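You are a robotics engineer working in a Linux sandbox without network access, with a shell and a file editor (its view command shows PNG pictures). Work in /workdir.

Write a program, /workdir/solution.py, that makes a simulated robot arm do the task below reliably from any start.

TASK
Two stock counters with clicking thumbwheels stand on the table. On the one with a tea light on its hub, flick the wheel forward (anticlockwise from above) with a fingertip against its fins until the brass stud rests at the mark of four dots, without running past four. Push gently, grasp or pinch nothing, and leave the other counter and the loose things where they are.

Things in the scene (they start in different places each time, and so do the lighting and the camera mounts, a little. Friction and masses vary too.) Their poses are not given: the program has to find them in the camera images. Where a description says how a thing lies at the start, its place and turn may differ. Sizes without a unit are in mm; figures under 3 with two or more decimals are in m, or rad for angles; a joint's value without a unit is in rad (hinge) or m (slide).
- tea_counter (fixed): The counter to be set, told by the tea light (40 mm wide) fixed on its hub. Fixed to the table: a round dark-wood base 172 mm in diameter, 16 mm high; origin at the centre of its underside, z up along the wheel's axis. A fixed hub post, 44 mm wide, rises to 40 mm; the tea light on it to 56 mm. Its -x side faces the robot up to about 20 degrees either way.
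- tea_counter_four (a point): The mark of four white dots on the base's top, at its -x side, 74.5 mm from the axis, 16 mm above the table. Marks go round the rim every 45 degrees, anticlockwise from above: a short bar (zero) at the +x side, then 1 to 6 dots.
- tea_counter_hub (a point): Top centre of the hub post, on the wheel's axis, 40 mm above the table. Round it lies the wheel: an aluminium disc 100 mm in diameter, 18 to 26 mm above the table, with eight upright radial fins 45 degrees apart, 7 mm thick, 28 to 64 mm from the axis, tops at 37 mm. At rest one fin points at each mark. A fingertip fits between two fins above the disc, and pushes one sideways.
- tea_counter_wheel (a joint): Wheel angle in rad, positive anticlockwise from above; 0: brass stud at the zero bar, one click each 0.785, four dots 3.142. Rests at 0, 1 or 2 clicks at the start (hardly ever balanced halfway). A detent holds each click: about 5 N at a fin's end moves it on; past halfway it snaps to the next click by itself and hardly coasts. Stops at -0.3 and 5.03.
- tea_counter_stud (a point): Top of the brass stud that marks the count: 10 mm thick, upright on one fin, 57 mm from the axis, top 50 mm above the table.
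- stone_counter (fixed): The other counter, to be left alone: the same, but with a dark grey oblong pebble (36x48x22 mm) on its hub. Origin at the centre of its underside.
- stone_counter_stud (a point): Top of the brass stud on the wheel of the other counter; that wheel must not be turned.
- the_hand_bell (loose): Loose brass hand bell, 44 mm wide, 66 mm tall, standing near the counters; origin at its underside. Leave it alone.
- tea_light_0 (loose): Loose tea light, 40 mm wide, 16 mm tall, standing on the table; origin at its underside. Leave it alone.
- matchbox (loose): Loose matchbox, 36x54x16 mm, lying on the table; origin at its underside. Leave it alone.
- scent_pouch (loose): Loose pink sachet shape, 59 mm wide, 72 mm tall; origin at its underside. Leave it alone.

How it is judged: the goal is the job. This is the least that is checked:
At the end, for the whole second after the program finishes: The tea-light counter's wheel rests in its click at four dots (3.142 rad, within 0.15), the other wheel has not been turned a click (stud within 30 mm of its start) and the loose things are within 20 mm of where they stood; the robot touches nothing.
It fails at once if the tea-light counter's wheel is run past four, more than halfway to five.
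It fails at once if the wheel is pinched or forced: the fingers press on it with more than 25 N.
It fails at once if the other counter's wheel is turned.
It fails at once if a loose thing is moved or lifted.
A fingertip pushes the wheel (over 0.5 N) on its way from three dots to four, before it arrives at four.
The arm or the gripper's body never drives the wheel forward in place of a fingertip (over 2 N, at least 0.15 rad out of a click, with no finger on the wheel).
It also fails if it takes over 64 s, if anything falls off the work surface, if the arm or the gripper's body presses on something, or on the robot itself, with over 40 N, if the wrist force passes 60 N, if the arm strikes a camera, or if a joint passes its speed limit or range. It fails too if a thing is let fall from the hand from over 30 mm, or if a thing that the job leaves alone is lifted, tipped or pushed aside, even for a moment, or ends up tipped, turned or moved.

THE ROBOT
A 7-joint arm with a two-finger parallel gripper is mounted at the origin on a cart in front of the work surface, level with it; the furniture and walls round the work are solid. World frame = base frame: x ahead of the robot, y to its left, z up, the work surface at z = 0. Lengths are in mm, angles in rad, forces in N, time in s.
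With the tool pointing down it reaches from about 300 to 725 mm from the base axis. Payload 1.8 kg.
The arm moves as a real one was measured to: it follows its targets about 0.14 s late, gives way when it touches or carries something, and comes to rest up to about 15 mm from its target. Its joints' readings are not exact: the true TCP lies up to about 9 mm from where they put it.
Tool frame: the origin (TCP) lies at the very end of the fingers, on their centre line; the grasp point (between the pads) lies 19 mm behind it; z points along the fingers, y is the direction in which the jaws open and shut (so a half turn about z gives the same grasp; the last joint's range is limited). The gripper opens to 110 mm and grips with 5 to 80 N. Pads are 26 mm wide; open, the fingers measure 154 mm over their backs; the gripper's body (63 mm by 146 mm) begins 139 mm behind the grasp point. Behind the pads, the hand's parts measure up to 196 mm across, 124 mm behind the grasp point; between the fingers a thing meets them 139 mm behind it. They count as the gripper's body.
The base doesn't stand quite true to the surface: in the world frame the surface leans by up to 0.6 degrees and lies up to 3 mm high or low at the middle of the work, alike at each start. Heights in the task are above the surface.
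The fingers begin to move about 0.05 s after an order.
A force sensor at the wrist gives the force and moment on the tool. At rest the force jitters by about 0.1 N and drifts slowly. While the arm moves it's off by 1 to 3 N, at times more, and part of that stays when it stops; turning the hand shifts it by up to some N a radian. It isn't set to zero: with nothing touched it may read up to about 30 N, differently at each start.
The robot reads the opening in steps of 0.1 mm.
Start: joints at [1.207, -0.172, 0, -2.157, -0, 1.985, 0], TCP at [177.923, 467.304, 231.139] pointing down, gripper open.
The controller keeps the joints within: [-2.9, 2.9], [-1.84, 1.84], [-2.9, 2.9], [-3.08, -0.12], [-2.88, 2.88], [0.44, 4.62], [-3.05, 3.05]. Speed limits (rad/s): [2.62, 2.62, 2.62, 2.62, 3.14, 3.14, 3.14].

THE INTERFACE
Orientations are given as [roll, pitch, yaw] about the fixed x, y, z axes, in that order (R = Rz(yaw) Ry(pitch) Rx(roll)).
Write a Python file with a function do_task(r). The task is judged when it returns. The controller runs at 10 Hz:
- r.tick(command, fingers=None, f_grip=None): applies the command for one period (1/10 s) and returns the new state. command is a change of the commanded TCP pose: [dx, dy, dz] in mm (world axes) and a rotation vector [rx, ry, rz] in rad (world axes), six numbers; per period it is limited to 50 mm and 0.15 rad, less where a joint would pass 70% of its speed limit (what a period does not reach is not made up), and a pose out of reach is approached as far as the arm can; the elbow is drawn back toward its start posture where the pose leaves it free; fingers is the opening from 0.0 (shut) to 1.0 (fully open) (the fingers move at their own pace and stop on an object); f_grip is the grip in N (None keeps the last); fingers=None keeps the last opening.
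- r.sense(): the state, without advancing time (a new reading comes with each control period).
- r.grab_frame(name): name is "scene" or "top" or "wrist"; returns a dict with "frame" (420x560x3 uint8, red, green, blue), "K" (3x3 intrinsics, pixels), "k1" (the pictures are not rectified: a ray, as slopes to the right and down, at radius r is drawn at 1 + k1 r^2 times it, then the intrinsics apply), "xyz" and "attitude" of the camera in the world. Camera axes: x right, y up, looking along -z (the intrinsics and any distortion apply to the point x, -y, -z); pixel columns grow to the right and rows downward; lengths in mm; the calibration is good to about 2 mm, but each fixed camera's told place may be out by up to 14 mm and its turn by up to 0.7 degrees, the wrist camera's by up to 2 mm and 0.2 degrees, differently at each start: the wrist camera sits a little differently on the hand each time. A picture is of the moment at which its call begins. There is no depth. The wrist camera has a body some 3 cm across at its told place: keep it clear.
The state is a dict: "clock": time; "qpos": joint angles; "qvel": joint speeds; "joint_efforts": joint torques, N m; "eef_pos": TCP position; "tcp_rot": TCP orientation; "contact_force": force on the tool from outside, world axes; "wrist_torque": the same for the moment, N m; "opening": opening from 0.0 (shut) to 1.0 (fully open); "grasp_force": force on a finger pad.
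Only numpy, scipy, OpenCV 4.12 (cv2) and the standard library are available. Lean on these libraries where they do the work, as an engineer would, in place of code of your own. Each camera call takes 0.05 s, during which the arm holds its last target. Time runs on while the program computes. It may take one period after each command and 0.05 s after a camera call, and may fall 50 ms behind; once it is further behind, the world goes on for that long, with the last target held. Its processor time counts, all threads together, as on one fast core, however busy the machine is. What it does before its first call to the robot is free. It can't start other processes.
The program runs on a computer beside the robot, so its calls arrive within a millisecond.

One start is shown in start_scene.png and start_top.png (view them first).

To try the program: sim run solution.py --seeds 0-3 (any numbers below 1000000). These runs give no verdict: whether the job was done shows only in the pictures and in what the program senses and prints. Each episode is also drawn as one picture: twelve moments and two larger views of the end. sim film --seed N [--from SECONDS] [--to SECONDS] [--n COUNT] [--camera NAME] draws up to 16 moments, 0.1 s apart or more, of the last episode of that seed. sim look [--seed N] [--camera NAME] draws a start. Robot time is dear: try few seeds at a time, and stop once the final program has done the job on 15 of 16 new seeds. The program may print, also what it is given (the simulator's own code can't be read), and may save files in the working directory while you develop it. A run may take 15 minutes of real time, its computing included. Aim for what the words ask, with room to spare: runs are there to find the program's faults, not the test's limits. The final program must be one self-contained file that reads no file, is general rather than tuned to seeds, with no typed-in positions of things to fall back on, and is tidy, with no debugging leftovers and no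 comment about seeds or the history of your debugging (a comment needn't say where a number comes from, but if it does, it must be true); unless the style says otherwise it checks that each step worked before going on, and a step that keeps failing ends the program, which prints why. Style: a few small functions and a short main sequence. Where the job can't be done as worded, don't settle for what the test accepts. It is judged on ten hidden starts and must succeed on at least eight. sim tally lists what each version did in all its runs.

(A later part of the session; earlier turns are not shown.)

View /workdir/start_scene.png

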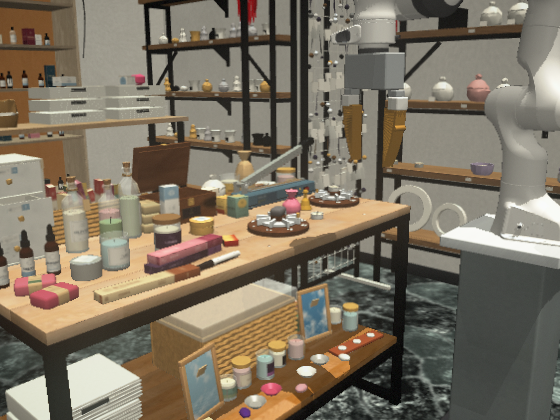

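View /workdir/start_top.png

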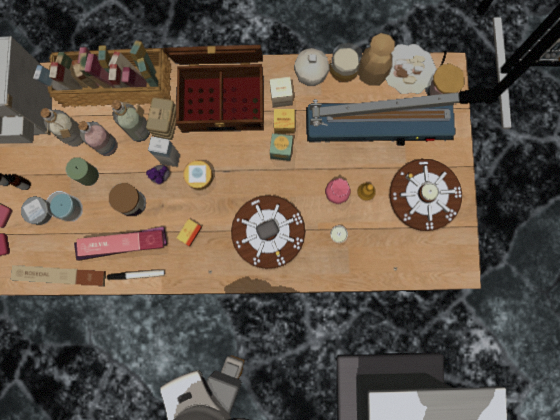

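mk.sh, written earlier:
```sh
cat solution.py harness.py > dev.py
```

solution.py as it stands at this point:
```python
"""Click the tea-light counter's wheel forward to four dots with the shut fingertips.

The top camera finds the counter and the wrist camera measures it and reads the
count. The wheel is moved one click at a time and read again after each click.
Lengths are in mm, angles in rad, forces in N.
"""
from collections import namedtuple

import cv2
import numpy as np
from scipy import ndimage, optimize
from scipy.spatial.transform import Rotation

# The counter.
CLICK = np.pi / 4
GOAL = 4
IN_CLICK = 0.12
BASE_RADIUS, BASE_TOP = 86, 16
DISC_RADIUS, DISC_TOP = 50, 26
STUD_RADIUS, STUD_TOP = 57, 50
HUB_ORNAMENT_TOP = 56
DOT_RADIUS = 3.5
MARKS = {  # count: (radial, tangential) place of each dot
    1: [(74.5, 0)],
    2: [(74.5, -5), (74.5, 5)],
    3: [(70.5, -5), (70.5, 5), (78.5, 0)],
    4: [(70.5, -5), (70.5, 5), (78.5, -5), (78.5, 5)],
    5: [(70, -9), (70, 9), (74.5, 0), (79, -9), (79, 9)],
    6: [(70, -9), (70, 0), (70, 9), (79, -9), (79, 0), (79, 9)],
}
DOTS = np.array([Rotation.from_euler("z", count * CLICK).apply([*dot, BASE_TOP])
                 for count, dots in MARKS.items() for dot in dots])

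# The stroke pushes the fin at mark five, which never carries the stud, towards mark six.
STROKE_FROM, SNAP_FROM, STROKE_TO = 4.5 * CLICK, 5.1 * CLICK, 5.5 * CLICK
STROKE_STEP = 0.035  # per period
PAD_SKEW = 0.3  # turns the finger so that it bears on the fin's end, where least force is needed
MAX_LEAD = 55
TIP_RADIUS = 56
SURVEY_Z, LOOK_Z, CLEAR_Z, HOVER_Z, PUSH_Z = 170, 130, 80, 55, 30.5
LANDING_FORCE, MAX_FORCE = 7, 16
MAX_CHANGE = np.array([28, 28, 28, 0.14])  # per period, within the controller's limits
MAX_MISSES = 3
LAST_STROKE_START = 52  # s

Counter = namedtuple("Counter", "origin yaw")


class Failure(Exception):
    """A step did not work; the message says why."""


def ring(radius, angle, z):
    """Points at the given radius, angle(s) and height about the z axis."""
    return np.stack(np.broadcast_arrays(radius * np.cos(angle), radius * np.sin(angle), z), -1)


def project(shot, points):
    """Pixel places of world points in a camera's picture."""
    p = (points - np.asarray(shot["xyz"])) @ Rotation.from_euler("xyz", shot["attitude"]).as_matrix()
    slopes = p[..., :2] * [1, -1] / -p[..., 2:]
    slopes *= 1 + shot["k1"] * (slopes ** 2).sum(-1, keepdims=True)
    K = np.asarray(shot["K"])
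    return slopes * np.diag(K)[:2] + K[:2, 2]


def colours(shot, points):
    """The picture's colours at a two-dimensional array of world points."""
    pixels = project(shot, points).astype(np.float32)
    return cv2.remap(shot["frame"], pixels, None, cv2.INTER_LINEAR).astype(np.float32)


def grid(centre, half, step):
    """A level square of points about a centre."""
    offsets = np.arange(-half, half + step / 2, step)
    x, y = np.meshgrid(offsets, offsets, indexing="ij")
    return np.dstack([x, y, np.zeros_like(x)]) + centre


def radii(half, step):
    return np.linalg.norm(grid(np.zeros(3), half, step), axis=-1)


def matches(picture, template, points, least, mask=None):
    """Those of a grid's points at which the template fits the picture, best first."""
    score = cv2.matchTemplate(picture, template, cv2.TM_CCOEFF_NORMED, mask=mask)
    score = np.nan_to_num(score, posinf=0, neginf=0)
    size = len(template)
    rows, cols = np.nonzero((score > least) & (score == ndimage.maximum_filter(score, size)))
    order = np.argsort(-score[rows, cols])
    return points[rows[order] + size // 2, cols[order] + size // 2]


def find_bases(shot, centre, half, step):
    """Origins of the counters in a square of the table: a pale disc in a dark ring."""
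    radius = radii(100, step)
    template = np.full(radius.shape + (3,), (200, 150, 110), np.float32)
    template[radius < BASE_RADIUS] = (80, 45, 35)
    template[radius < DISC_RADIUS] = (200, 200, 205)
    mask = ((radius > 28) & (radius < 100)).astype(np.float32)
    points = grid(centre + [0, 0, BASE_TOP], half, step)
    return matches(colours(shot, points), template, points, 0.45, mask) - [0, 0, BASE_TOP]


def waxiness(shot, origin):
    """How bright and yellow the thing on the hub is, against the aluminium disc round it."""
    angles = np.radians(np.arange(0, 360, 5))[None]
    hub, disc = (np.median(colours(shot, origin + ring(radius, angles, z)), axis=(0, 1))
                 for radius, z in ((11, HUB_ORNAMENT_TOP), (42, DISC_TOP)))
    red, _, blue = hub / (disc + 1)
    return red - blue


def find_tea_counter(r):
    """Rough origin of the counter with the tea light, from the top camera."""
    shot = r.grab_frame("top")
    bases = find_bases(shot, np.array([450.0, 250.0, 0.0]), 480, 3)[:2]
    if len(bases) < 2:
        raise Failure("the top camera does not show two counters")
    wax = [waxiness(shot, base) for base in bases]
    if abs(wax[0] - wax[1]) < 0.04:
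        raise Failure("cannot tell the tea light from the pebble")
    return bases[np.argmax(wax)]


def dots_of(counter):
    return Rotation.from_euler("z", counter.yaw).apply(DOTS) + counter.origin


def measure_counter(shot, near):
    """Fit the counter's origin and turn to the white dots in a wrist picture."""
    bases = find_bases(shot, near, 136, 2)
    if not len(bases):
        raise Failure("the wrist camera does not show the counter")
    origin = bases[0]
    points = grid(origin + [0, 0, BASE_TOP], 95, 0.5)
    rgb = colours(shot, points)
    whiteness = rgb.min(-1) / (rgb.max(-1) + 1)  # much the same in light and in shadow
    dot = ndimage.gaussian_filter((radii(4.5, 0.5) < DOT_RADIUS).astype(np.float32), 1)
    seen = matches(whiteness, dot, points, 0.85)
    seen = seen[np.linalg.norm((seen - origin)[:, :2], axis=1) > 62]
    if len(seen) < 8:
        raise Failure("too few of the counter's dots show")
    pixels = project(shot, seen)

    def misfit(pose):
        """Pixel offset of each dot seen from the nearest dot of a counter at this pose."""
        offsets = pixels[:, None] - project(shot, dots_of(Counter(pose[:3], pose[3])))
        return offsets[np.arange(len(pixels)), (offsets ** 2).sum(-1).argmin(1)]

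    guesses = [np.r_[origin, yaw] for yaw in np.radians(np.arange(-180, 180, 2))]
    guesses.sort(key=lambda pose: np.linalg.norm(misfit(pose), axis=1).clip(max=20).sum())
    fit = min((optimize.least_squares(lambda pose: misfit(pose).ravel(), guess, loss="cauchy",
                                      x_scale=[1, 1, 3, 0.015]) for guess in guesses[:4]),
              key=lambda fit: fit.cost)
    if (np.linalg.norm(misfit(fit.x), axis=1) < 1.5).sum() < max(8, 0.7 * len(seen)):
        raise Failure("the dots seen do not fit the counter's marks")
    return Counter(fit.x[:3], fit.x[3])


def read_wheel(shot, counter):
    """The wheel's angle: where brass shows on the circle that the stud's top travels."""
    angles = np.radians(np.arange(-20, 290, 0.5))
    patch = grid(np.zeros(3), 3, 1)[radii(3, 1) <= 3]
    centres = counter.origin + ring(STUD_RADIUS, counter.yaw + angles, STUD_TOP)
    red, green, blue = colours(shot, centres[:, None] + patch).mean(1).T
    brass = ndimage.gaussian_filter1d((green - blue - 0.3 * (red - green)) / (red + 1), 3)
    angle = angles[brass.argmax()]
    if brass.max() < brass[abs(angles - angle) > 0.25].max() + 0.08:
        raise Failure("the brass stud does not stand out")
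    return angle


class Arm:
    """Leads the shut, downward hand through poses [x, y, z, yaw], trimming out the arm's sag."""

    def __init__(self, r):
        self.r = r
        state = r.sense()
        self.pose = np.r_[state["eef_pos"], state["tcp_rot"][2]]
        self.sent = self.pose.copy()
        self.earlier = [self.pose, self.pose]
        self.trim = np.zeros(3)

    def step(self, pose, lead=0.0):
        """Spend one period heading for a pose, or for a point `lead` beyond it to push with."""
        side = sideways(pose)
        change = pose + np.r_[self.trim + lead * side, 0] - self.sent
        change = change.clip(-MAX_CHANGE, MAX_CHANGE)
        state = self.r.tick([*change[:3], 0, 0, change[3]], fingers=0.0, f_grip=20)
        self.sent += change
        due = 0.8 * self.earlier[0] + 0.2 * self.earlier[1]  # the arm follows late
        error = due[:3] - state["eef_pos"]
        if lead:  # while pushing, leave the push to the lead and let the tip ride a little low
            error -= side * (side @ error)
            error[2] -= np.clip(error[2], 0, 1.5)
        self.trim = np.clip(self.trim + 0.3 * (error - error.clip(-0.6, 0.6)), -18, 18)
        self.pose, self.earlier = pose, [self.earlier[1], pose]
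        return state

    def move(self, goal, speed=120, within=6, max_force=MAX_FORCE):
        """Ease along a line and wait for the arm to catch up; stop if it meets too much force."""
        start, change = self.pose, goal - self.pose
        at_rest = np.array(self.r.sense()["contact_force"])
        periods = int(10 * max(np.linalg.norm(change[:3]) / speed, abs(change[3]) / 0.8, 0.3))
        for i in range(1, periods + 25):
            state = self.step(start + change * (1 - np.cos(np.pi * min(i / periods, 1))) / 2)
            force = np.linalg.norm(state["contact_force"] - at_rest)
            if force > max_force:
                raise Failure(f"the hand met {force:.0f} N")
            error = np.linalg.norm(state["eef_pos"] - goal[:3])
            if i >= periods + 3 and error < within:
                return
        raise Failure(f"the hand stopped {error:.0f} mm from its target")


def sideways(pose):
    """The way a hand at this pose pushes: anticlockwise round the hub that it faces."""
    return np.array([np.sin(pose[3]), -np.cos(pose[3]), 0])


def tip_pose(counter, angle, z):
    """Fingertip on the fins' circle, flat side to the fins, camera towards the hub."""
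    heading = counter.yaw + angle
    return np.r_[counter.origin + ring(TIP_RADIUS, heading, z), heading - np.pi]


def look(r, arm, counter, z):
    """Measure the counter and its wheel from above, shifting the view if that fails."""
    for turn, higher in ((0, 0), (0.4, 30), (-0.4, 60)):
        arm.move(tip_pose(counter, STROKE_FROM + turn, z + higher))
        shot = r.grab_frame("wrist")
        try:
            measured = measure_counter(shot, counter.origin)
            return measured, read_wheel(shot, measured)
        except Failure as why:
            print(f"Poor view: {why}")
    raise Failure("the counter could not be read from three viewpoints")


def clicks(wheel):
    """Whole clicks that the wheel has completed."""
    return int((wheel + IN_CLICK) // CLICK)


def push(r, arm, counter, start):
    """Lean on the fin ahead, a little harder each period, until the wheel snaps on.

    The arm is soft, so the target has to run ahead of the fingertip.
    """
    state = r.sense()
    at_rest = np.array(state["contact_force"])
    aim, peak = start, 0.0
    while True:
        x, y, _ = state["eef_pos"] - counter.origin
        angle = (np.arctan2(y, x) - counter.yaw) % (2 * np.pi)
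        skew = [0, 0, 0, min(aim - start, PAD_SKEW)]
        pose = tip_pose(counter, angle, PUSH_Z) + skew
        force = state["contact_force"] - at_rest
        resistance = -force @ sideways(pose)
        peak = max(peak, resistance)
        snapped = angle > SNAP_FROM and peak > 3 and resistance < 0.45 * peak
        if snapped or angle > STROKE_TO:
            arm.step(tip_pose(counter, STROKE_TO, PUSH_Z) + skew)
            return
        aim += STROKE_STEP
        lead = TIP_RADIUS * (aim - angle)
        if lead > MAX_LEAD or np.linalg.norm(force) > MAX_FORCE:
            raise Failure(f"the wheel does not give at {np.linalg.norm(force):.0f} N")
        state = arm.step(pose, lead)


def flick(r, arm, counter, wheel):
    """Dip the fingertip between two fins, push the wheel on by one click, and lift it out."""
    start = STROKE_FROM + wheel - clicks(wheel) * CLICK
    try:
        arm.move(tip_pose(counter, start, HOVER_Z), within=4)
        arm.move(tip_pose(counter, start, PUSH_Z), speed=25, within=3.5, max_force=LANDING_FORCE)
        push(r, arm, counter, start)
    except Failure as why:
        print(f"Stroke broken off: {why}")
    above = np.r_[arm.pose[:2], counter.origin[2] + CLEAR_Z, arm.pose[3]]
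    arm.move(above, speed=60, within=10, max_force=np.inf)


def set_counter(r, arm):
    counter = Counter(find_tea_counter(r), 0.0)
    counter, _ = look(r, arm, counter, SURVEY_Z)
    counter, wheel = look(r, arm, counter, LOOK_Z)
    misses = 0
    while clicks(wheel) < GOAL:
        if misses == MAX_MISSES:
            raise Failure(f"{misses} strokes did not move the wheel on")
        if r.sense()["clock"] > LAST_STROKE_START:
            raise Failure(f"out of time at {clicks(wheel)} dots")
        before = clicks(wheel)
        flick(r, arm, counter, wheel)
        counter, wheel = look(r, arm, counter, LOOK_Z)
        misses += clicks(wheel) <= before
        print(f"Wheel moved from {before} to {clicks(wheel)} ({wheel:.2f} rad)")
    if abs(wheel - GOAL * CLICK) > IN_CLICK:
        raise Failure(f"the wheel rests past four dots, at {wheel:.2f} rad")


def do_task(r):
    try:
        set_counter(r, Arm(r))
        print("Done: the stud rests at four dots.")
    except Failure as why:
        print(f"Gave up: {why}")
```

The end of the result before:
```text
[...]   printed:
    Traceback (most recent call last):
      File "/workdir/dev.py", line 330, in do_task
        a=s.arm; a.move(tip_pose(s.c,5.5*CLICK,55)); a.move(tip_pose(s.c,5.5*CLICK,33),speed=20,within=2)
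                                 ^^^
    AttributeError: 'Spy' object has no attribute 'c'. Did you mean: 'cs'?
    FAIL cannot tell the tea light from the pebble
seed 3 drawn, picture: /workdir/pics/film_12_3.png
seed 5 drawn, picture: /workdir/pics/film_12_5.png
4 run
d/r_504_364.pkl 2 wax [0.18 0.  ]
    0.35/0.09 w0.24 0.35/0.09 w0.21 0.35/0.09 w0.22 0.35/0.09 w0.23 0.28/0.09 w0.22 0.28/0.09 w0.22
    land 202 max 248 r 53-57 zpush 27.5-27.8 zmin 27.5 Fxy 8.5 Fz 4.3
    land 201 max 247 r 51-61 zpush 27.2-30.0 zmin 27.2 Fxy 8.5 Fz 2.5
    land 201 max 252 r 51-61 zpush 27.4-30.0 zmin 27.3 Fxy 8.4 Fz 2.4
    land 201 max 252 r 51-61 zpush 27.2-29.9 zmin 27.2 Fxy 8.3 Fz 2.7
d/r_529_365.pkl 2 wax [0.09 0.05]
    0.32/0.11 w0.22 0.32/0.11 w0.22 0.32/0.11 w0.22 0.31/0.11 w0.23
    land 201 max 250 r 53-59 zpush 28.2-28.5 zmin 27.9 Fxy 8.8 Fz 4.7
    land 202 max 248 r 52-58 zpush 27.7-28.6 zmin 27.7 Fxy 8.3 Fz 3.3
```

```bash
cd /workdir; cat > p2.py <<'E'
import pickle
def do_task(r):
    f=r.grab_frame('top'); pickle.dump(f,open('/workdir/d/t_%d.pkl'%(f['frame'].sum()%1000000),'wb'))
E
sim run p2.py --seeds 4-19 >/dev/null; cat > a6.py <<'E'
from solution import *
import pickle,glob
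np.set_printoptions(precision=0,suppress=True,linewidth=200)
T=[]
for f in sorted(glob.glob('d/t_*')):
    shot=pickle.load(open(f,'rb')); b=find_bases(shot,np.array([450.,250,0]),480,3)
    angles = np.radians(np.arange(0, 360, 5))[None]; row=[]
    for o in b:
        hub, disc = (np.median(colours(shot, o + ring(radius, angles, z)), axis=(0, 1)) for radius, z in ((11, 56), (42, 26)))
        print(o[:2],hub,disc,'%.2f'%(hub[0]/disc[0]),end=' | '); row.append(colours(shot,grid(o+[0,0,20],100,1))[::-1,::-1,::-1])
    print(); T.append(np.hstack(row[:2]))
cv2.imwrite('m.png',np.vstack([np.hstack(T[i:i+4]) for i in range(0,16,4)]).astype(np.uint8))
E
python3 a6.py
```

View /workdir/m.png

```text
[522. 442.] [228. 215. 179.] [216. 214. 212.] 1.05 | [525.  79.] [94. 91. 90.] [209. 207. 204.] 0.45 | 
[543. 412.] [106. 106. 105.] [226. 228. 229.] 0.47 | [552.  52.] [227. 228. 210.] [226. 227. 228.] 1.00 | 
[513. 100.] [222. 222. 214.] [222. 220. 220.] 1.00 | [561. 352.] [118. 113. 110.] [222. 220. 220.] 0.53 | 
[531. 352.] [113. 107. 101.] [224. 226. 232.] 0.51 | [588.  58.] [224. 227. 203.] [223. 226. 232.] 1.00 | 
[525. 361.] [218. 220. 203.] [218. 220. 224.] 1.00 | [573.  52.] [108. 103. 100.] [218. 219. 224.] 0.50 | 
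[528. 319.] [231. 229. 206.] [231. 230. 230.] 1.00 | [573.  49.] [101. 100. 101.] [230. 230. 230.] 0.44 | 
[492. 313.] [241. 230. 198.] [224. 223. 224.] 1.08 | [618.  25.] [101.  97.  97.] [218. 218. 219.] 0.46 | 
[561. 406.] [109. 107. 107.] [220. 221. 223.] 0.50 | [504.  13.] [220. 222. 211.] [220. 221. 223.] 1.00 | 
[576. 409.] [102.  98.  98.] [196. 193. 195.] 0.52 | [519.  -2.] [196. 193. 186.] [195. 192. 194.] 1.01 | 
[570. 319.] [110. 104. 102.] [237. 234. 234.] 0.46 | [570.  40.] [242. 231. 199.] [238. 236. 235.] 1.01 | 
[552. 307.] [232. 223. 192.] [239. 242. 241.] 0.97 | [525.  25.] [102. 100.  99.] [235. 238. 237.] 0.43 | 
[546. 340.] [208. 207. 181.] [207. 207. 208.] 1.00 | [591.  22.] [90. 88. 88.] [207. 206. 207.] 0.43 | 
[549. 370.] [227. 218. 184.] [228. 228. 230.] 1.00 | [576.  61.] [94. 91. 92.] [228. 228. 229.] 0.41 | 
[504. 313.] [228. 216. 182.] [204. 203. 200.] 1.12 | [549.  28.] [94. 92. 93.] [198. 195. 192.] 0.48 | 
[555. 436.] [230. 229. 208.] [230. 229. 229.] 1.00 | [618.  28.] [105. 104. 104.] [229. 229. 229.] 0.46 | 
[522. 373.] [96. 88. 82.] [210. 211. 200.] 0.46 | [546.  88.] [210. 200. 160.] [203. 199. 188.] 1.03 |
```

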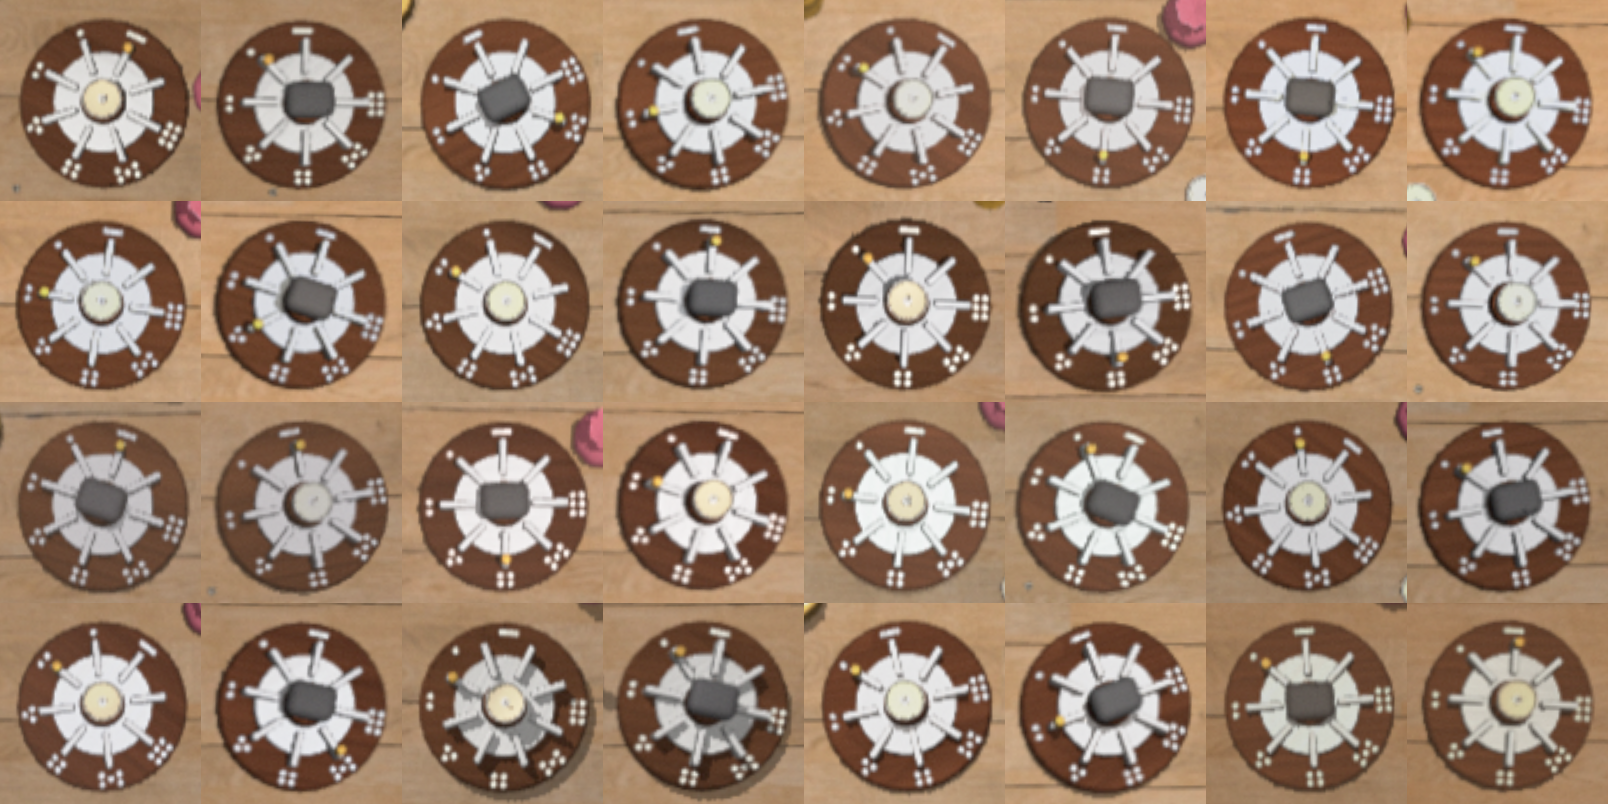

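```bash
cd /workdir; python3 - <<'E'
s=open('solution.py').read()
def rep(a,b):
    global s
    assert a in s,a
    s=s.replace(a,b)
a=s.index('def waxiness'); b=s.index('def find_tea_counter')
s=s[:a]+'''def hub_brightness(shot, origin):
    """Brightness of the thing on the hub, as a share of that of the aluminium disc round it."""
    angles = np.radians(np.arange(0, 360, 5))[None]
    hub, disc = (np.median(colours(shot, origin + ring(radius, angles, z))[..., 0])
                 for radius, z in ((11, HUB_ORNAMENT_TOP), (42, DISC_TOP)))
    return hub / (disc + 1)


'''+s[b:]
rep('''    wax = [waxiness(shot, base) for base in bases]
    if abs(wax[0] - wax[1]) < 0.04:
''','''    brightness = [hub_brightness(shot, base) for base in bases]
    if max(brightness) < 1.25 * min(brightness):
''')
rep("np.argmax(wax)","np.argmax(brightness)")
rep('print(f"Wheel moved from {before} to {clicks(wheel)} ({wheel:.2f} rad)")','print(f"Count {before} -> {clicks(wheel)} (wheel at {wheel:.2f} rad)")')
open('solution.py','w').write(s)
E
sed -i 's/waxiness/hub_brightness/g' a5.py; sh mk.sh; rm d/r_*; sim run dev.py --seeds 4,6 | grep -v Count; python3 a5.py
```

```text
seed 4: ran (37.53 s, 0.33 s of it while the program computed)
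  peaks (forces smoothed over 0.04 s; joint_speed as a share of its limit): {'wrist_N': 9.14, 'joint_speed': 0.44}
  printed:
    t 5.0 [522.5   4.4   1.1] [ 0.7 45. ]
    t 5.8 [522.5   4.2   0.7] [ 0.7 45. ]
    t 13.8 [522.5   3.8   0.8] [ 0.7 89.5]
    t 22.0 [522.5   3.8   1.1] [  0.7 134.5]
    t 30.2 [522.5   3.7   0.8] [  0.8 179.5]
    touch at 26.308889792847676 [-1.1 -0.2  2.7]
seed 6: ran (47.51 s, 0.46 s of it while the program computed)
  peaks (forces smoothed over 0.04 s; joint_speed as a share of its limit): {'wrist_N': 9.33, 'joint_speed': 0.43}
  printed:
    t 5.2 [520.8   1.3   3.7] [10.8  0. ]
    t 6.0 [521.1   1.1   3.7] [10.9  0. ]
    t 14.3 [521.2   0.8   3.9] [10.9 44.5]
    t 22.6 [521.2   0.6   3.7] [10.8 89.5]
    t 30.9 [521.1   0.6   3.6] [ 10.8 134.5]
    t 39.2 [521.1   0.7   3.8] [ 10.8 180. ]
    touch at 23.05347022704943 [-0.8  0.1  3.2]
seed 4 drawn, picture: /workdir/pics/film_30_4.png
seed 6 drawn, picture: /workdir/pics/film_30_6.png
2 run
d/r_521_0.pkl 2 wax [0.52 1.  ]
    0.35/0.12 w1.00 0.35/0.12 w1.00 0.38/0.12 w1.00 0.34/0.12 w1.00 0.33/0.12 w1.00 0.31/0.12 w1.00
    land 204 max 254 r 51-59 zpush 30.1-30.3 zmin 26.6 Fxy 8.8 Fz 5.5
    land 203 max 253 r 53-63 zpush 30.8-31.4 zmin 28.3 Fxy 8.7 Fz 4.7
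    land 203 max 252 r 52-64 zpush 30.6-31.1 zmin 28.1 Fxy 8.6 Fz 4.9
    land 203 max 252 r 52-64 zpush 30.6-31.1 zmin 28.2 Fxy 9.6 Fz 5.0
d/r_522_3.pkl 2 wax [0.49 1.  ]
    0.41/0.07 w1.00 0.41/0.07 w1.00 0.34/0.07 w1.00 0.33/0.07 w1.00 0.28/0.07 w1.00
    land 202 max 252 r 51-59 zpush 29.7-30.1 zmin 28.0 Fxy 8.4 Fz 5.6
    land 203 max 250 r 53-57 zpush 30.9-31.3 zmin 29.6 Fxy 7.9 Fz 5.6
    land 202 max 249 r 53-58 zpush 31.2-31.3 zmin 30.6 Fxy 8.3 Fz 5.2
```

```bash
cd /workdir; sed -i 's/170, 130, 80, 55, 30.5/170, 130, 80, 55, 30/' solution.py; sed -n '1,50p;165,320p' solution.py; sim run solution.py --seeds 100-107
```

```text
"""Click the tea-light counter's wheel forward to four dots with the shut fingertips.

The top camera finds the counter and the wrist camera measures it and reads the
count. The wheel is moved one click at a time and read again after each click.
Lengths are in mm, angles in rad, forces in N.
"""
from collections import namedtuple

import cv2
import numpy as np
from scipy import ndimage, optimize
from scipy.spatial.transform import Rotation

# The counter.
CLICK = np.pi / 4
GOAL = 4
IN_CLICK = 0.12
BASE_RADIUS, BASE_TOP = 86, 16
DISC_RADIUS, DISC_TOP = 50, 26
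STUD_RADIUS, STUD_TOP = 57, 50
HUB_ORNAMENT_TOP = 56
DOT_RADIUS = 3.5
MARKS = {  # count: (radial, tangential) place of each dot
    1: [(74.5, 0)],
    2: [(74.5, -5), (74.5, 5)],
    3: [(70.5, -5), (70.5, 5), (78.5, 0)],
    4: [(70.5, -5), (70.5, 5), (78.5, -5), (78.5, 5)],
    5: [(70, -9), (70, 9), (74.5, 0), (79, -9), (79, 9)],
    6: [(70, -9), (70, 0), (70, 9), (79, -9), (79, 0), (79, 9)],
}
DOTS = np.array([Rotation.from_euler("z", count * CLICK).apply([*dot, BASE_TOP])
                 for count, dots in MARKS.items() for dot in dots])

# The stroke pushes the fin at mark five, which never carries the stud, towards mark six.
STROKE_FROM, SNAP_FROM, STROKE_TO = 4.5 * CLICK, 5.1 * CLICK, 5.5 * CLICK
STROKE_STEP = 0.035  # per period
PAD_SKEW = 0.3  # turns the finger so that it bears on the fin's end, where least force is needed
MAX_LEAD = 55
TIP_RADIUS = 56
SURVEY_Z, LOOK_Z, CLEAR_Z, HOVER_Z, PUSH_Z = 170, 130, 80, 55, 30
LANDING_FORCE, MAX_FORCE = 7, 16
MAX_CHANGE = np.array([28, 28, 28, 0.14])  # per period, within the controller's limits
MAX_MISSES = 3
LAST_STROKE_START = 52  # s

Counter = namedtuple("Counter", "origin yaw")


class Failure(Exception):
    """A step did not work; the message says why."""
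    red, green, blue = colours(shot, centres[:, None] + patch).mean(1).T
    brass = ndimage.gaussian_filter1d((green - blue - 0.3 * (red - green)) / (red + 1), 3)
    angle = angles[brass.argmax()]
    if brass.max() < brass[abs(angles - angle) > 0.25].max() + 0.08:
        raise Failure("the brass stud does not stand out")
    return angle


class Arm:
    """Leads the shut, downward hand through poses [x, y, z, yaw], trimming out the arm's sag."""

    def __init__(self, r):
        self.r = r
        state = r.sense()
        self.pose = np.r_[state["eef_pos"], state["tcp_rot"][2]]
        self.sent = self.pose.copy()
        self.earlier = [self.pose, self.pose]
        self.trim = np.zeros(3)

    def step(self, pose, lead=0.0):
        """Spend one period heading for a pose, or for a point `lead` beyond it to push with."""
        side = sideways(pose)
        change = pose + np.r_[self.trim + lead * side, 0] - self.sent
        change = change.clip(-MAX_CHANGE, MAX_CHANGE)
        state = self.r.tick([*change[:3], 0, 0, change[3]], fingers=0.0, f_grip=20)
        self.sent += change
        due = 0.8 * self.earlier[0] + 0.2 * self.earlier[1]  # the arm follows late
        error = due[:3] - state["eef_pos"]
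        if lead:  # while pushing, leave the push to the lead and let the tip ride a little low
            error -= side * (side @ error)
            error[2] -= np.clip(error[2], 0, 1.5)
        self.trim = np.clip(self.trim + 0.3 * (error - error.clip(-0.6, 0.6)), -18, 18)
        self.pose, self.earlier = pose, [self.earlier[1], pose]
        return state

    def move(self, goal, speed=120, within=6, max_force=MAX_FORCE):
        """Ease along a line and wait for the arm to catch up; stop if it meets too much force."""
        start, change = self.pose, goal - self.pose
        at_rest = np.array(self.r.sense()["contact_force"])
        periods = int(10 * max(np.linalg.norm(change[:3]) / speed, abs(change[3]) / 0.8, 0.3))
        for i in range(1, periods + 25):
            state = self.step(start + change * (1 - np.cos(np.pi * min(i / periods, 1))) / 2)
            force = np.linalg.norm(state["contact_force"] - at_rest)
            if force > max_force:
                raise Failure(f"the hand met {force:.0f} N")
            error = np.linalg.norm(state["eef_pos"] - goal[:3])
            if i >= periods + 3 and error < within:
                return
        raise Failure(f"the hand stopped {error:.0f} mm from its target")


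def sideways(pose):
    """The way a hand at this pose pushes: anticlockwise round the hub that it faces."""
    return np.array([np.sin(pose[3]), -np.cos(pose[3]), 0])


def tip_pose(counter, angle, z):
    """Fingertip on the fins' circle, flat side to the fins, camera towards the hub."""
    heading = counter.yaw + angle
    return np.r_[counter.origin + ring(TIP_RADIUS, heading, z), heading - np.pi]


def look(r, arm, counter, z):
    """Measure the counter and its wheel from above, shifting the view if that fails."""
    for turn, higher in ((0, 0), (0.4, 30), (-0.4, 60)):
        arm.move(tip_pose(counter, STROKE_FROM + turn, z + higher))
        shot = r.grab_frame("wrist")
        try:
            measured = measure_counter(shot, counter.origin)
            return measured, read_wheel(shot, measured)
        except Failure as why:
            print(f"Poor view: {why}")
    raise Failure("the counter could not be read from three viewpoints")


def clicks(wheel):
    """Whole clicks that the wheel has completed."""
    return int((wheel + IN_CLICK) // CLICK)


def push(r, arm, counter, start):
    """Lean on the fin ahead, a little harder each period, until the wheel snaps on.

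    The arm is soft, so the target has to run ahead of the fingertip.
    """
    state = r.sense()
    at_rest = np.array(state["contact_force"])
    aim, peak = start, 0.0
    while True:
        x, y, _ = state["eef_pos"] - counter.origin
        angle = (np.arctan2(y, x) - counter.yaw) % (2 * np.pi)
        skew = [0, 0, 0, min(aim - start, PAD_SKEW)]
        pose = tip_pose(counter, angle, PUSH_Z) + skew
        force = state["contact_force"] - at_rest
        resistance = -force @ sideways(pose)
        peak = max(peak, resistance)
        snapped = angle > SNAP_FROM and peak > 3 and resistance < 0.45 * peak
        if snapped or angle > STROKE_TO:
            arm.step(tip_pose(counter, STROKE_TO, PUSH_Z) + skew)
            return
        aim += STROKE_STEP
        lead = TIP_RADIUS * (aim - angle)
        if lead > MAX_LEAD or np.linalg.norm(force) > MAX_FORCE:
            raise Failure(f"the wheel does not give at {np.linalg.norm(force):.0f} N")
        state = arm.step(pose, lead)


def flick(r, arm, counter, wheel):
    """Dip the fingertip between two fins, push the wheel on by one click, and lift it out."""
    start = STROKE_FROM + wheel - clicks(wheel) * CLICK
    try:
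        arm.move(tip_pose(counter, start, HOVER_Z), within=4)
        arm.move(tip_pose(counter, start, PUSH_Z), speed=25, within=3.5, max_force=LANDING_FORCE)
        push(r, arm, counter, start)
    except Failure as why:
        print(f"Stroke broken off: {why}")
    above = np.r_[arm.pose[:2], counter.origin[2] + CLEAR_Z, arm.pose[3]]
    arm.move(above, speed=60, within=10, max_force=np.inf)


def set_counter(r, arm):
    counter = Counter(find_tea_counter(r), 0.0)
    counter, _ = look(r, arm, counter, SURVEY_Z)
    counter, wheel = look(r, arm, counter, LOOK_Z)
    misses = 0
    while clicks(wheel) < GOAL:
        if misses == MAX_MISSES:
            raise Failure(f"{misses} strokes did not move the wheel on")
        if r.sense()["clock"] > LAST_STROKE_START:
            raise Failure(f"out of time at {clicks(wheel)} dots")
        before = clicks(wheel)
        flick(r, arm, counter, wheel)
        counter, wheel = look(r, arm, counter, LOOK_Z)
        misses += clicks(wheel) <= before
        print(f"Count {before} -> {clicks(wheel)} (wheel at {wheel:.2f} rad)")
    if abs(wheel - GOAL * CLICK) > IN_CLICK:
        raise Failure(f"the wheel rests past four dots, at {wheel:.2f} rad")


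def do_task(r):
    try:
        set_counter(r, Arm(r))
        print("Done: the stud rests at four dots.")
    except Failure as why:
        print(f"Gave up: {why}")
seed 100: ran (40.95 s)
  peaks (forces smoothed over 0.04 s; joint_speed as a share of its limit): {'wrist_N': 8.35, 'joint_speed': 0.44}
  printed:
    Count 0 -> 1 (wheel at 0.78 rad)
    Count 1 -> 2 (wheel at 1.54 rad)
    Count 2 -> 3 (wheel at 2.35 rad)
    Count 3 -> 4 (wheel at 3.14 rad)
    Done: the stud rests at four dots.
seed 101: ran (38.75 s)
  peaks (forces smoothed over 0.04 s; joint_speed as a share of its limit): {'wrist_N': 7.87, 'joint_speed': 0.43}
  printed:
    Count 0 -> 1 (wheel at 0.77 rad)
    Count 1 -> 2 (wheel at 1.55 rad)
    Count 2 -> 3 (wheel at 2.36 rad)
    Count 3 -> 4 (wheel at 3.15 rad)
    Done: the stud rests at four dots.
seed 102: ran (38.65 s)
  peaks (forces smoothed over 0.04 s; joint_speed as a share of its limit): {'wrist_N': 8.36, 'joint_speed': 0.43}
  printed:
    Count 0 -> 1 (wheel at 0.77 rad)
    Count 1 -> 2 (wheel at 1.55 rad)
    Count 2 -> 3 (wheel at 2.34 rad)
    Count 3 -> 4 (wheel at 3.14 rad)
    Done: the stud rests at four dots.
seed 103: ran (40.15 s)
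  peaks (forces smoothed over 0.04 s; joint_speed as a share of its limit): {'wrist_N': 8.9, 'joint_speed': 0.43}
  printed:
    Count 0 -> 1 (wheel at 0.79 rad)
    Count 1 -> 2 (wheel at 1.56 rad)
    Count 2 -> 3 (wheel at 2.35 rad)
    Count 3 -> 4 (wheel at 3.14 rad)
    Done: the stud rests at four dots.
seed 104: ran (23.05 s)
  peaks (forces smoothed over 0.04 s; joint_speed as a share of its limit): {'wrist_N': 9.81, 'joint_speed': 0.44}
  printed:
    Count 2 -> 3 (wheel at 2.35 rad)
    Count 3 -> 4 (wheel at 3.14 rad)
    Done: the stud rests at four dots.
seed 105: ran (29.9 s)
  peaks (forces smoothed over 0.04 s; joint_speed as a share of its limit): {'wrist_N': 8.86, 'joint_speed': 0.43}
  printed:
    Count 1 -> 2 (wheel at 1.57 rad)
    Count 2 -> 3 (wheel at 2.36 rad)
    Count 3 -> 4 (wheel at 3.15 rad)
    Done: the stud rests at four dots.
seed 106: ran (30.0 s)
  peaks (forces smoothed over 0.04 s; joint_speed as a share of its limit): {'wrist_N': 7.96, 'joint_speed': 0.44}
  printed:
    Count 1 -> 2 (wheel at 1.56 rad)
    Count 2 -> 3 (wheel at 2.36 rad)
    Count 3 -> 4 (wheel at 3.15 rad)
    Done: the stud rests at four dots.
seed 107: ran (23.25 s)
  peaks (forces smoothed over 0.04 s; joint_speed as a share of its limit): {'wrist_N': 9.2, 'joint_speed': 0.42}
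  printed:
    Count 2 -> 3 (wheel at 2.36 rad)
    Count 3 -> 4 (wheel at 3.14 rad)
    Done: the stud rests at four dots.
seed 100 drawn, picture: /workdir/pics/film_38_100.png
seed 101 drawn, picture: /workdir/pics/film_38_101.png
seed 102 drawn, picture: /workdir/pics/film_38_102.png
seed 103 drawn, picture: /workdir/pics/film_38_103.png
seed 104 drawn, picture: /workdir/pics/film_38_104.png
seed 105 drawn, picture: /workdir/pics/film_38_105.png
seed 106 drawn, picture: /workdir/pics/film_38_106.png
seed 107 drawn, picture: /workdir/pics/film_38_107.png
8 run
```

```bash
cd /workdir; sim run solution.py --seeds 108-115 | grep -v -e 'printed' -e 'Count [012] ' -e drawn; python3 - <<'E'
import cv2,glob,numpy as np
W=[];T=[]
for s in range(100,116):
    im=cv2.imread(sorted(glob.glob(f'pics/film_*_{s}.png'))[-1]); W.append(cv2.resize(im[675:,:600][:340,100:500],None,fx=1,fy=1)); T.append(im[675:,600:][130:330,150:550])
cv2.imwrite('m.png',np.vstack([np.hstack(W[i:i+4]) for i in range(0,16,4)]))
import subprocess
S=[]
for s in range(100,116):
    p=subprocess.run(['sim','look','--seed',str(s),'--camera','top'],capture_output=True,text=True).stdout.split()[-1]
    S.append(cv2.resize(cv2.imread(p),(600,450))[130:330,150:550])
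P=[np.hstack([a,b]) for a,b in zip(S,T)]
cv2.imwrite('m2.png',np.vstack([np.hstack(P[i:i+2]) for i in range(0,16,2)]))
E
sim tally
```

View /workdir/m.png

View /workdir/m2.png

```text
seed 108: ran (32.6 s)
  peaks (forces smoothed over 0.04 s; joint_speed as a share of its limit): {'wrist_N': 9.01, 'joint_speed': 0.43}
    Count 3 -> 4 (wheel at 3.13 rad)
    Done: the stud rests at four dots.
seed 109: ran (21.95 s)
  peaks (forces smoothed over 0.04 s; joint_speed as a share of its limit): {'wrist_N': 8.32, 'joint_speed': 0.43}
    Count 3 -> 4 (wheel at 3.14 rad)
    Done: the stud rests at four dots.
seed 110: ran (31.6 s)
  peaks (forces smoothed over 0.04 s; joint_speed as a share of its limit): {'wrist_N': 9.57, 'joint_speed': 0.43}
    Count 3 -> 4 (wheel at 3.14 rad)
    Done: the stud rests at four dots.
seed 111: ran (30.9 s)
  peaks (forces smoothed over 0.04 s; joint_speed as a share of its limit): {'wrist_N': 8.96, 'joint_speed': 0.43}
    Count 3 -> 4 (wheel at 3.15 rad)
    Done: the stud rests at four dots.
seed 112: ran (23.55 s)
  peaks (forces smoothed over 0.04 s; joint_speed as a share of its limit): {'wrist_N': 8.01, 'joint_speed': 0.44}
    Count 3 -> 4 (wheel at 3.14 rad)
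    Done: the stud rests at four dots.
seed 113: ran (21.85 s)
  peaks (forces smoothed over 0.04 s; joint_speed as a share of its limit): {'wrist_N': 8.25, 'joint_speed': 0.42}
    Count 3 -> 4 (wheel at 3.14 rad)
    Done: the stud rests at four dots.
seed 114: ran (38.55 s)
  peaks (forces smoothed over 0.04 s; joint_speed as a share of its limit): {'wrist_N': 8.05, 'joint_speed': 0.43}
    Count 3 -> 4 (wheel at 3.14 rad)
    Done: the stud rests at four dots.
seed 115: ran (30.7 s)
  peaks (forces smoothed over 0.04 s; joint_speed as a share of its limit): {'wrist_N': 8.78, 'joint_speed': 0.43}
    Count 3 -> 4 (wheel at 3.15 rad)
    Done: the stud rests at four dots.
8 run
version 1, p0.py: 1 runs, on seeds 1; peak wrist force 0 N, highest fall 0 mm, largest shift of a thing to be left alone 0 mm
version 2, p1.py: 2 runs, on seeds 1-2; peak wrist force 1 N, highest fall 0 mm, largest shift of a thing to be left alone 0 mm
version 3, dev.py: 1 runs, on seeds 1; peak wrist force 9 N, highest fall 0 mm, largest shift of a thing to be left alone 0 mm
version 4, dev.py: 2 runs, on seeds 1-2; peak wrist force 10 N, highest fall 0 mm, largest shift of a thing to be left alone 0 mm
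version 5, dev.py: 2 runs, on seeds 1,3; peak wrist force 11 N, highest fall 0 mm, largest shift of a thing to be left alone 0 mm
version 6, dev.py: 4 runs, on seeds 3-6; peak wrist force 9 N, highest fall 0 mm, largest shift of a thing to be left alone 0 mm
version 7, p2.py: 16 runs, on seeds 4-19; peak wrist force 0 N, highest fall 0 mm, largest shift of a thing to be left alone 0 mm
version 8, dev.py: 2 runs, on seeds 4,6; peak wrist force 9 N, highest fall 0 mm, largest shift of a thing to be left alone 0 mm
version 9, solution.py as it stands: 16 runs, on seeds 100-115; peak wrist force 10 N, highest fall 0 mm, largest shift of a thing to be left alone 0 mm
```

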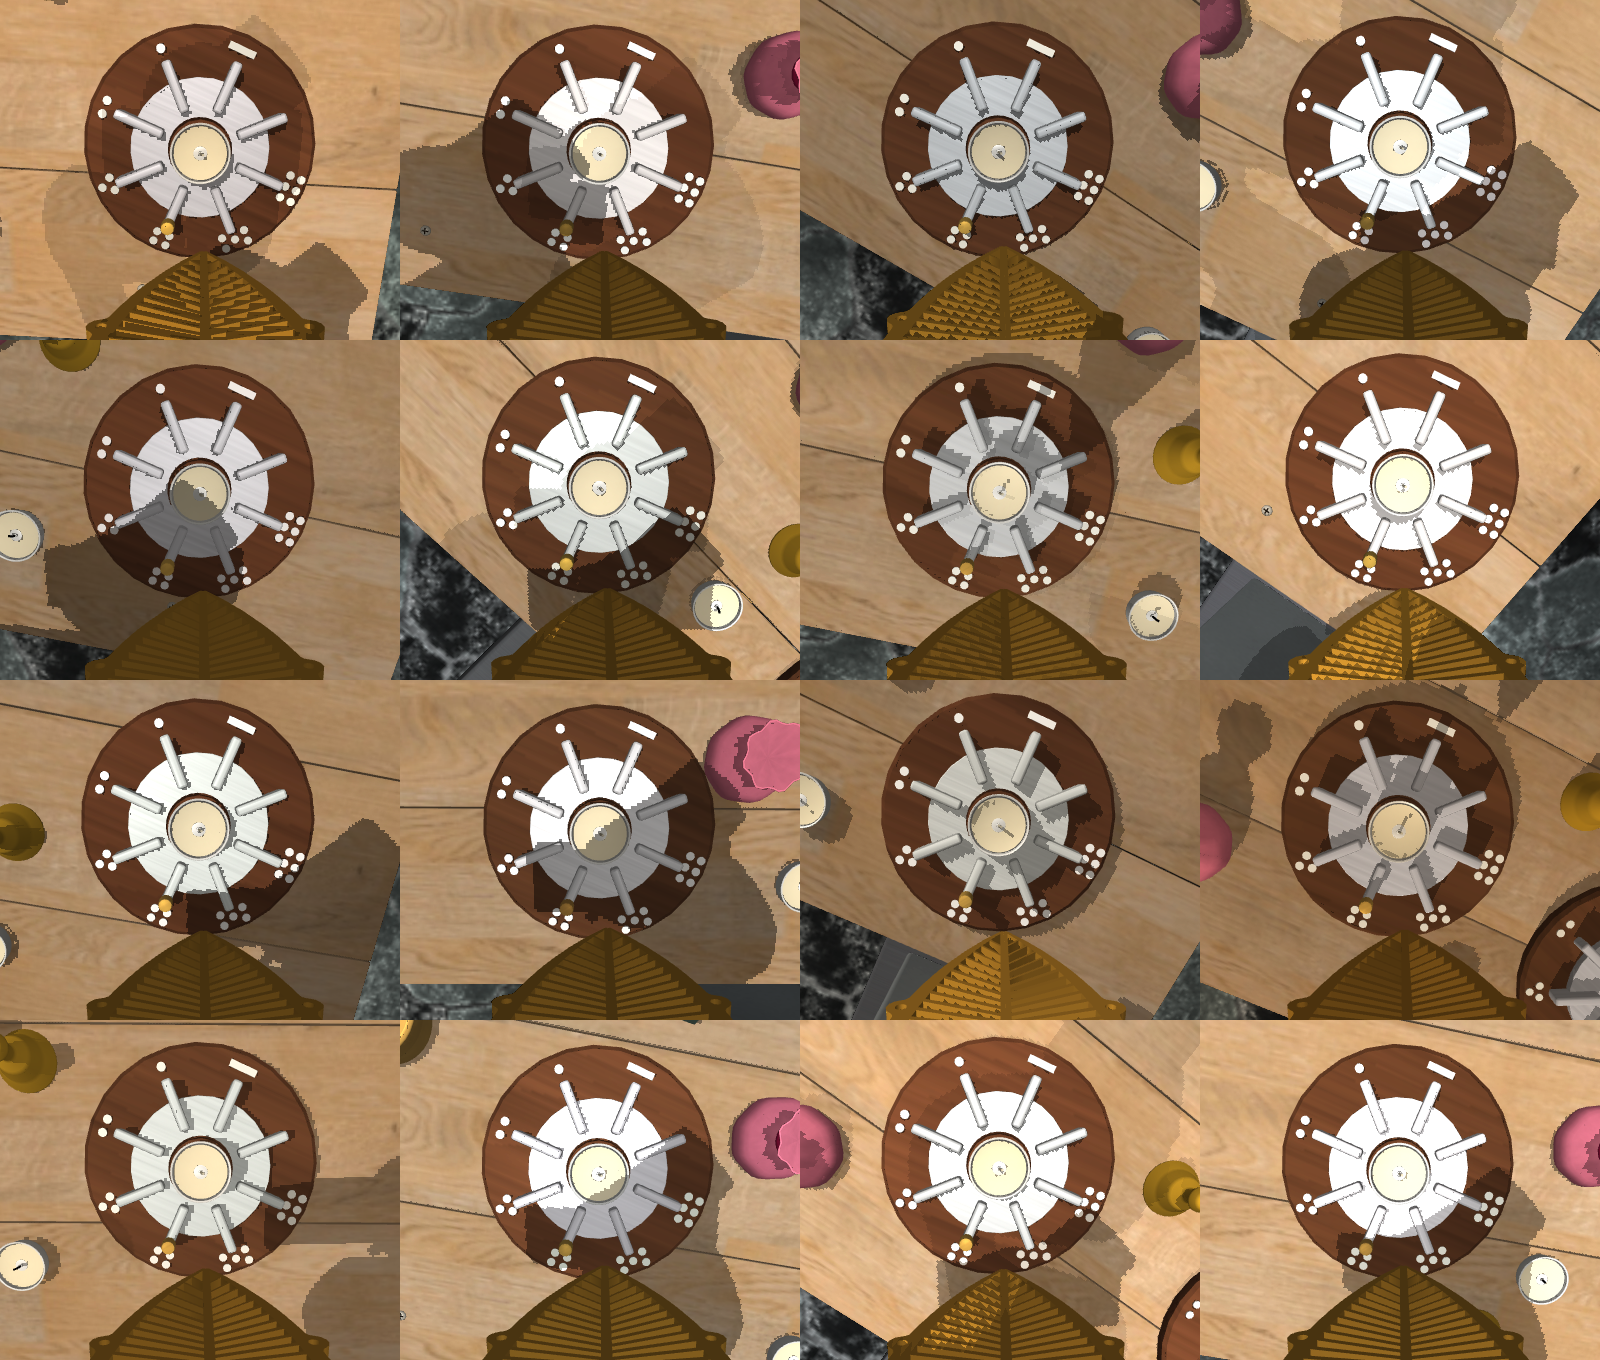

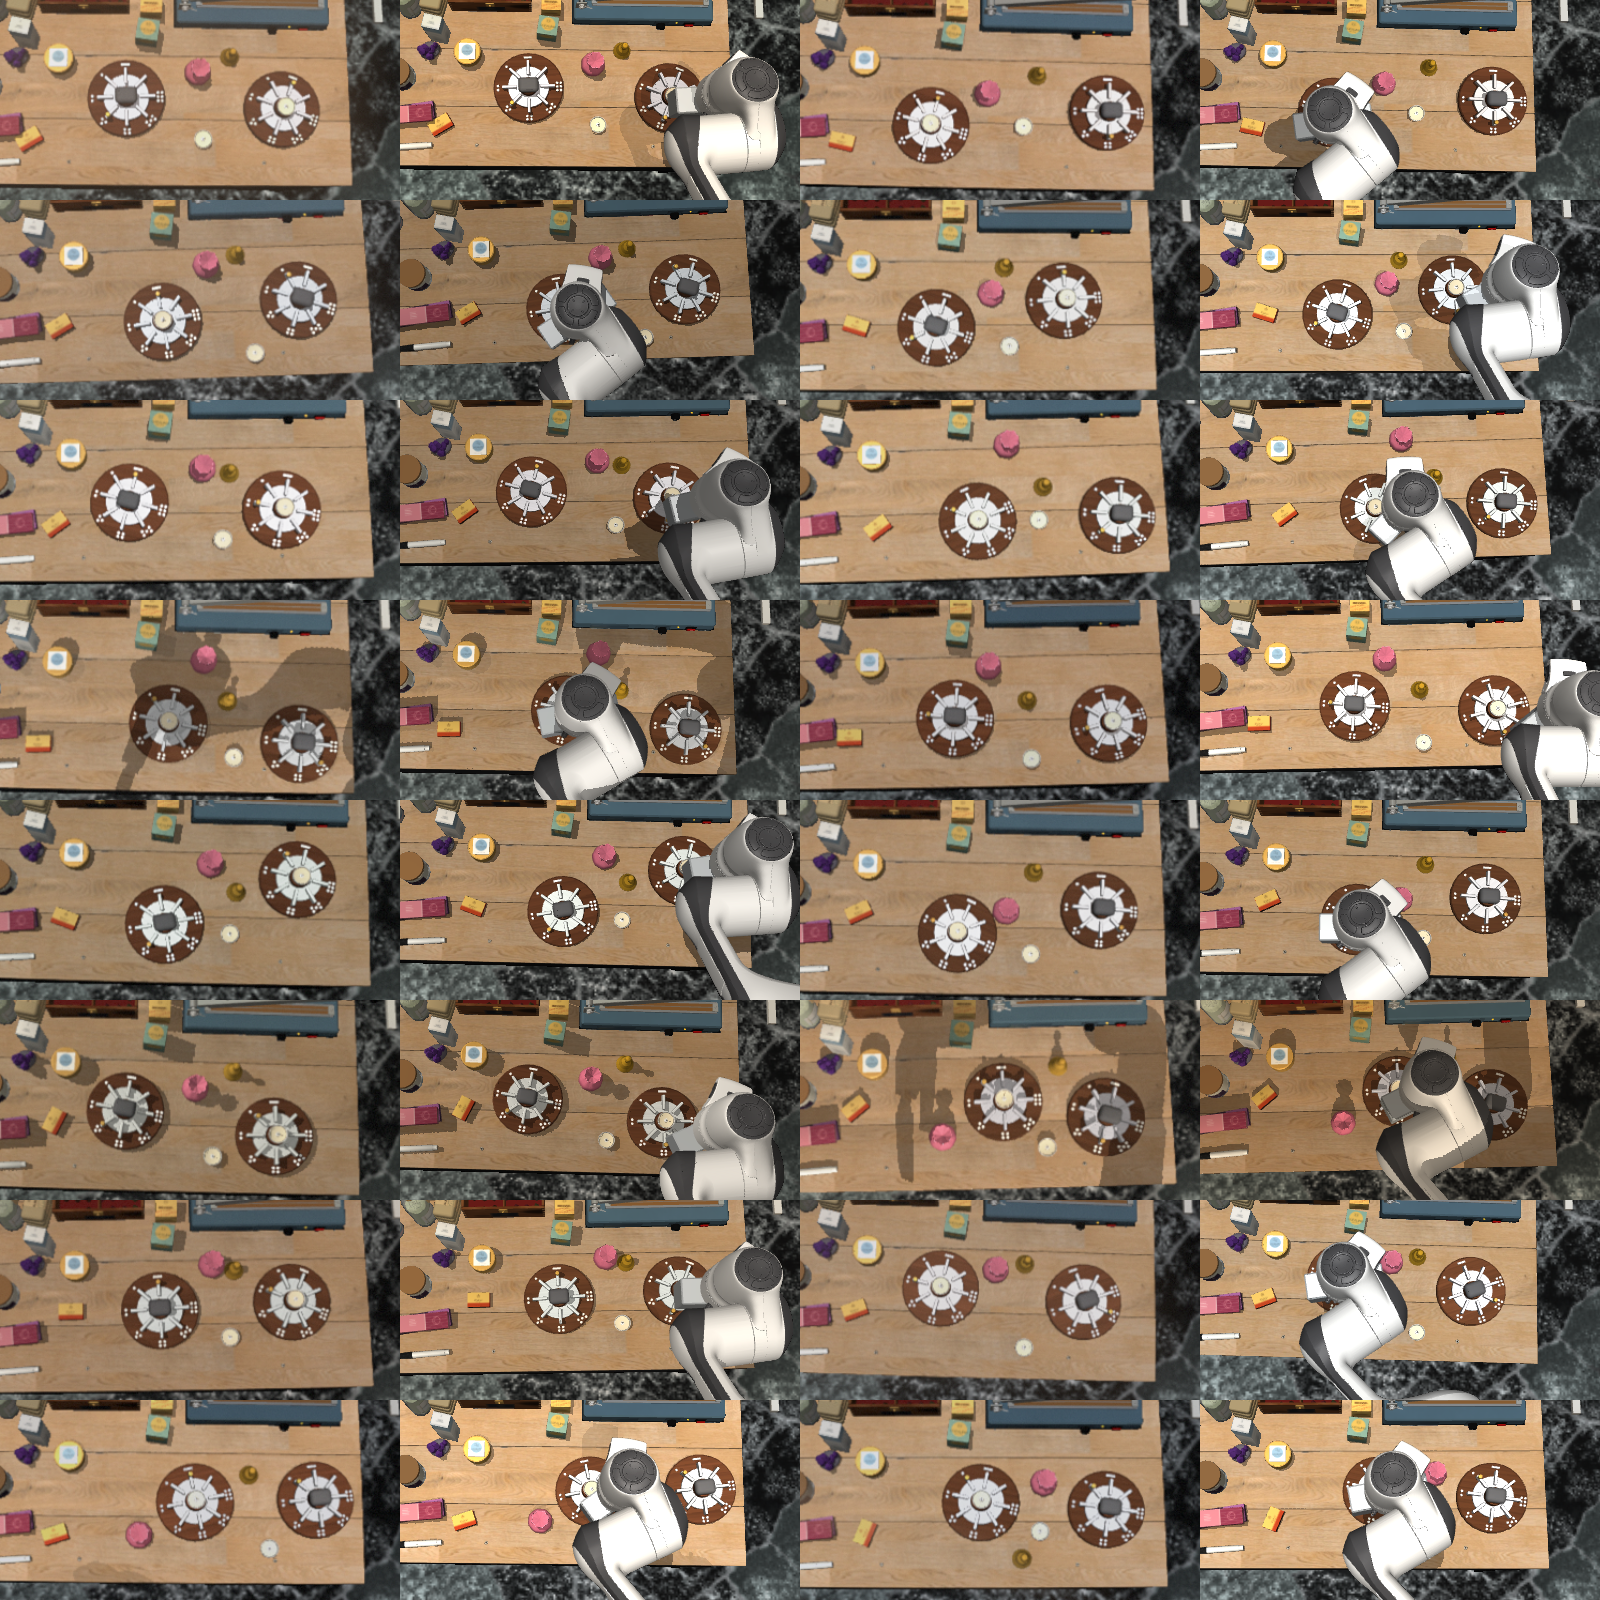

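```bash
cd /workdir; rm -rf a?.py p?.py common.py dev.py harness.py lg.py mk.sh m.png m2.png d __pycache__; ls
```

```text
pics
solution.py
start_scene.png
start_top.png
```

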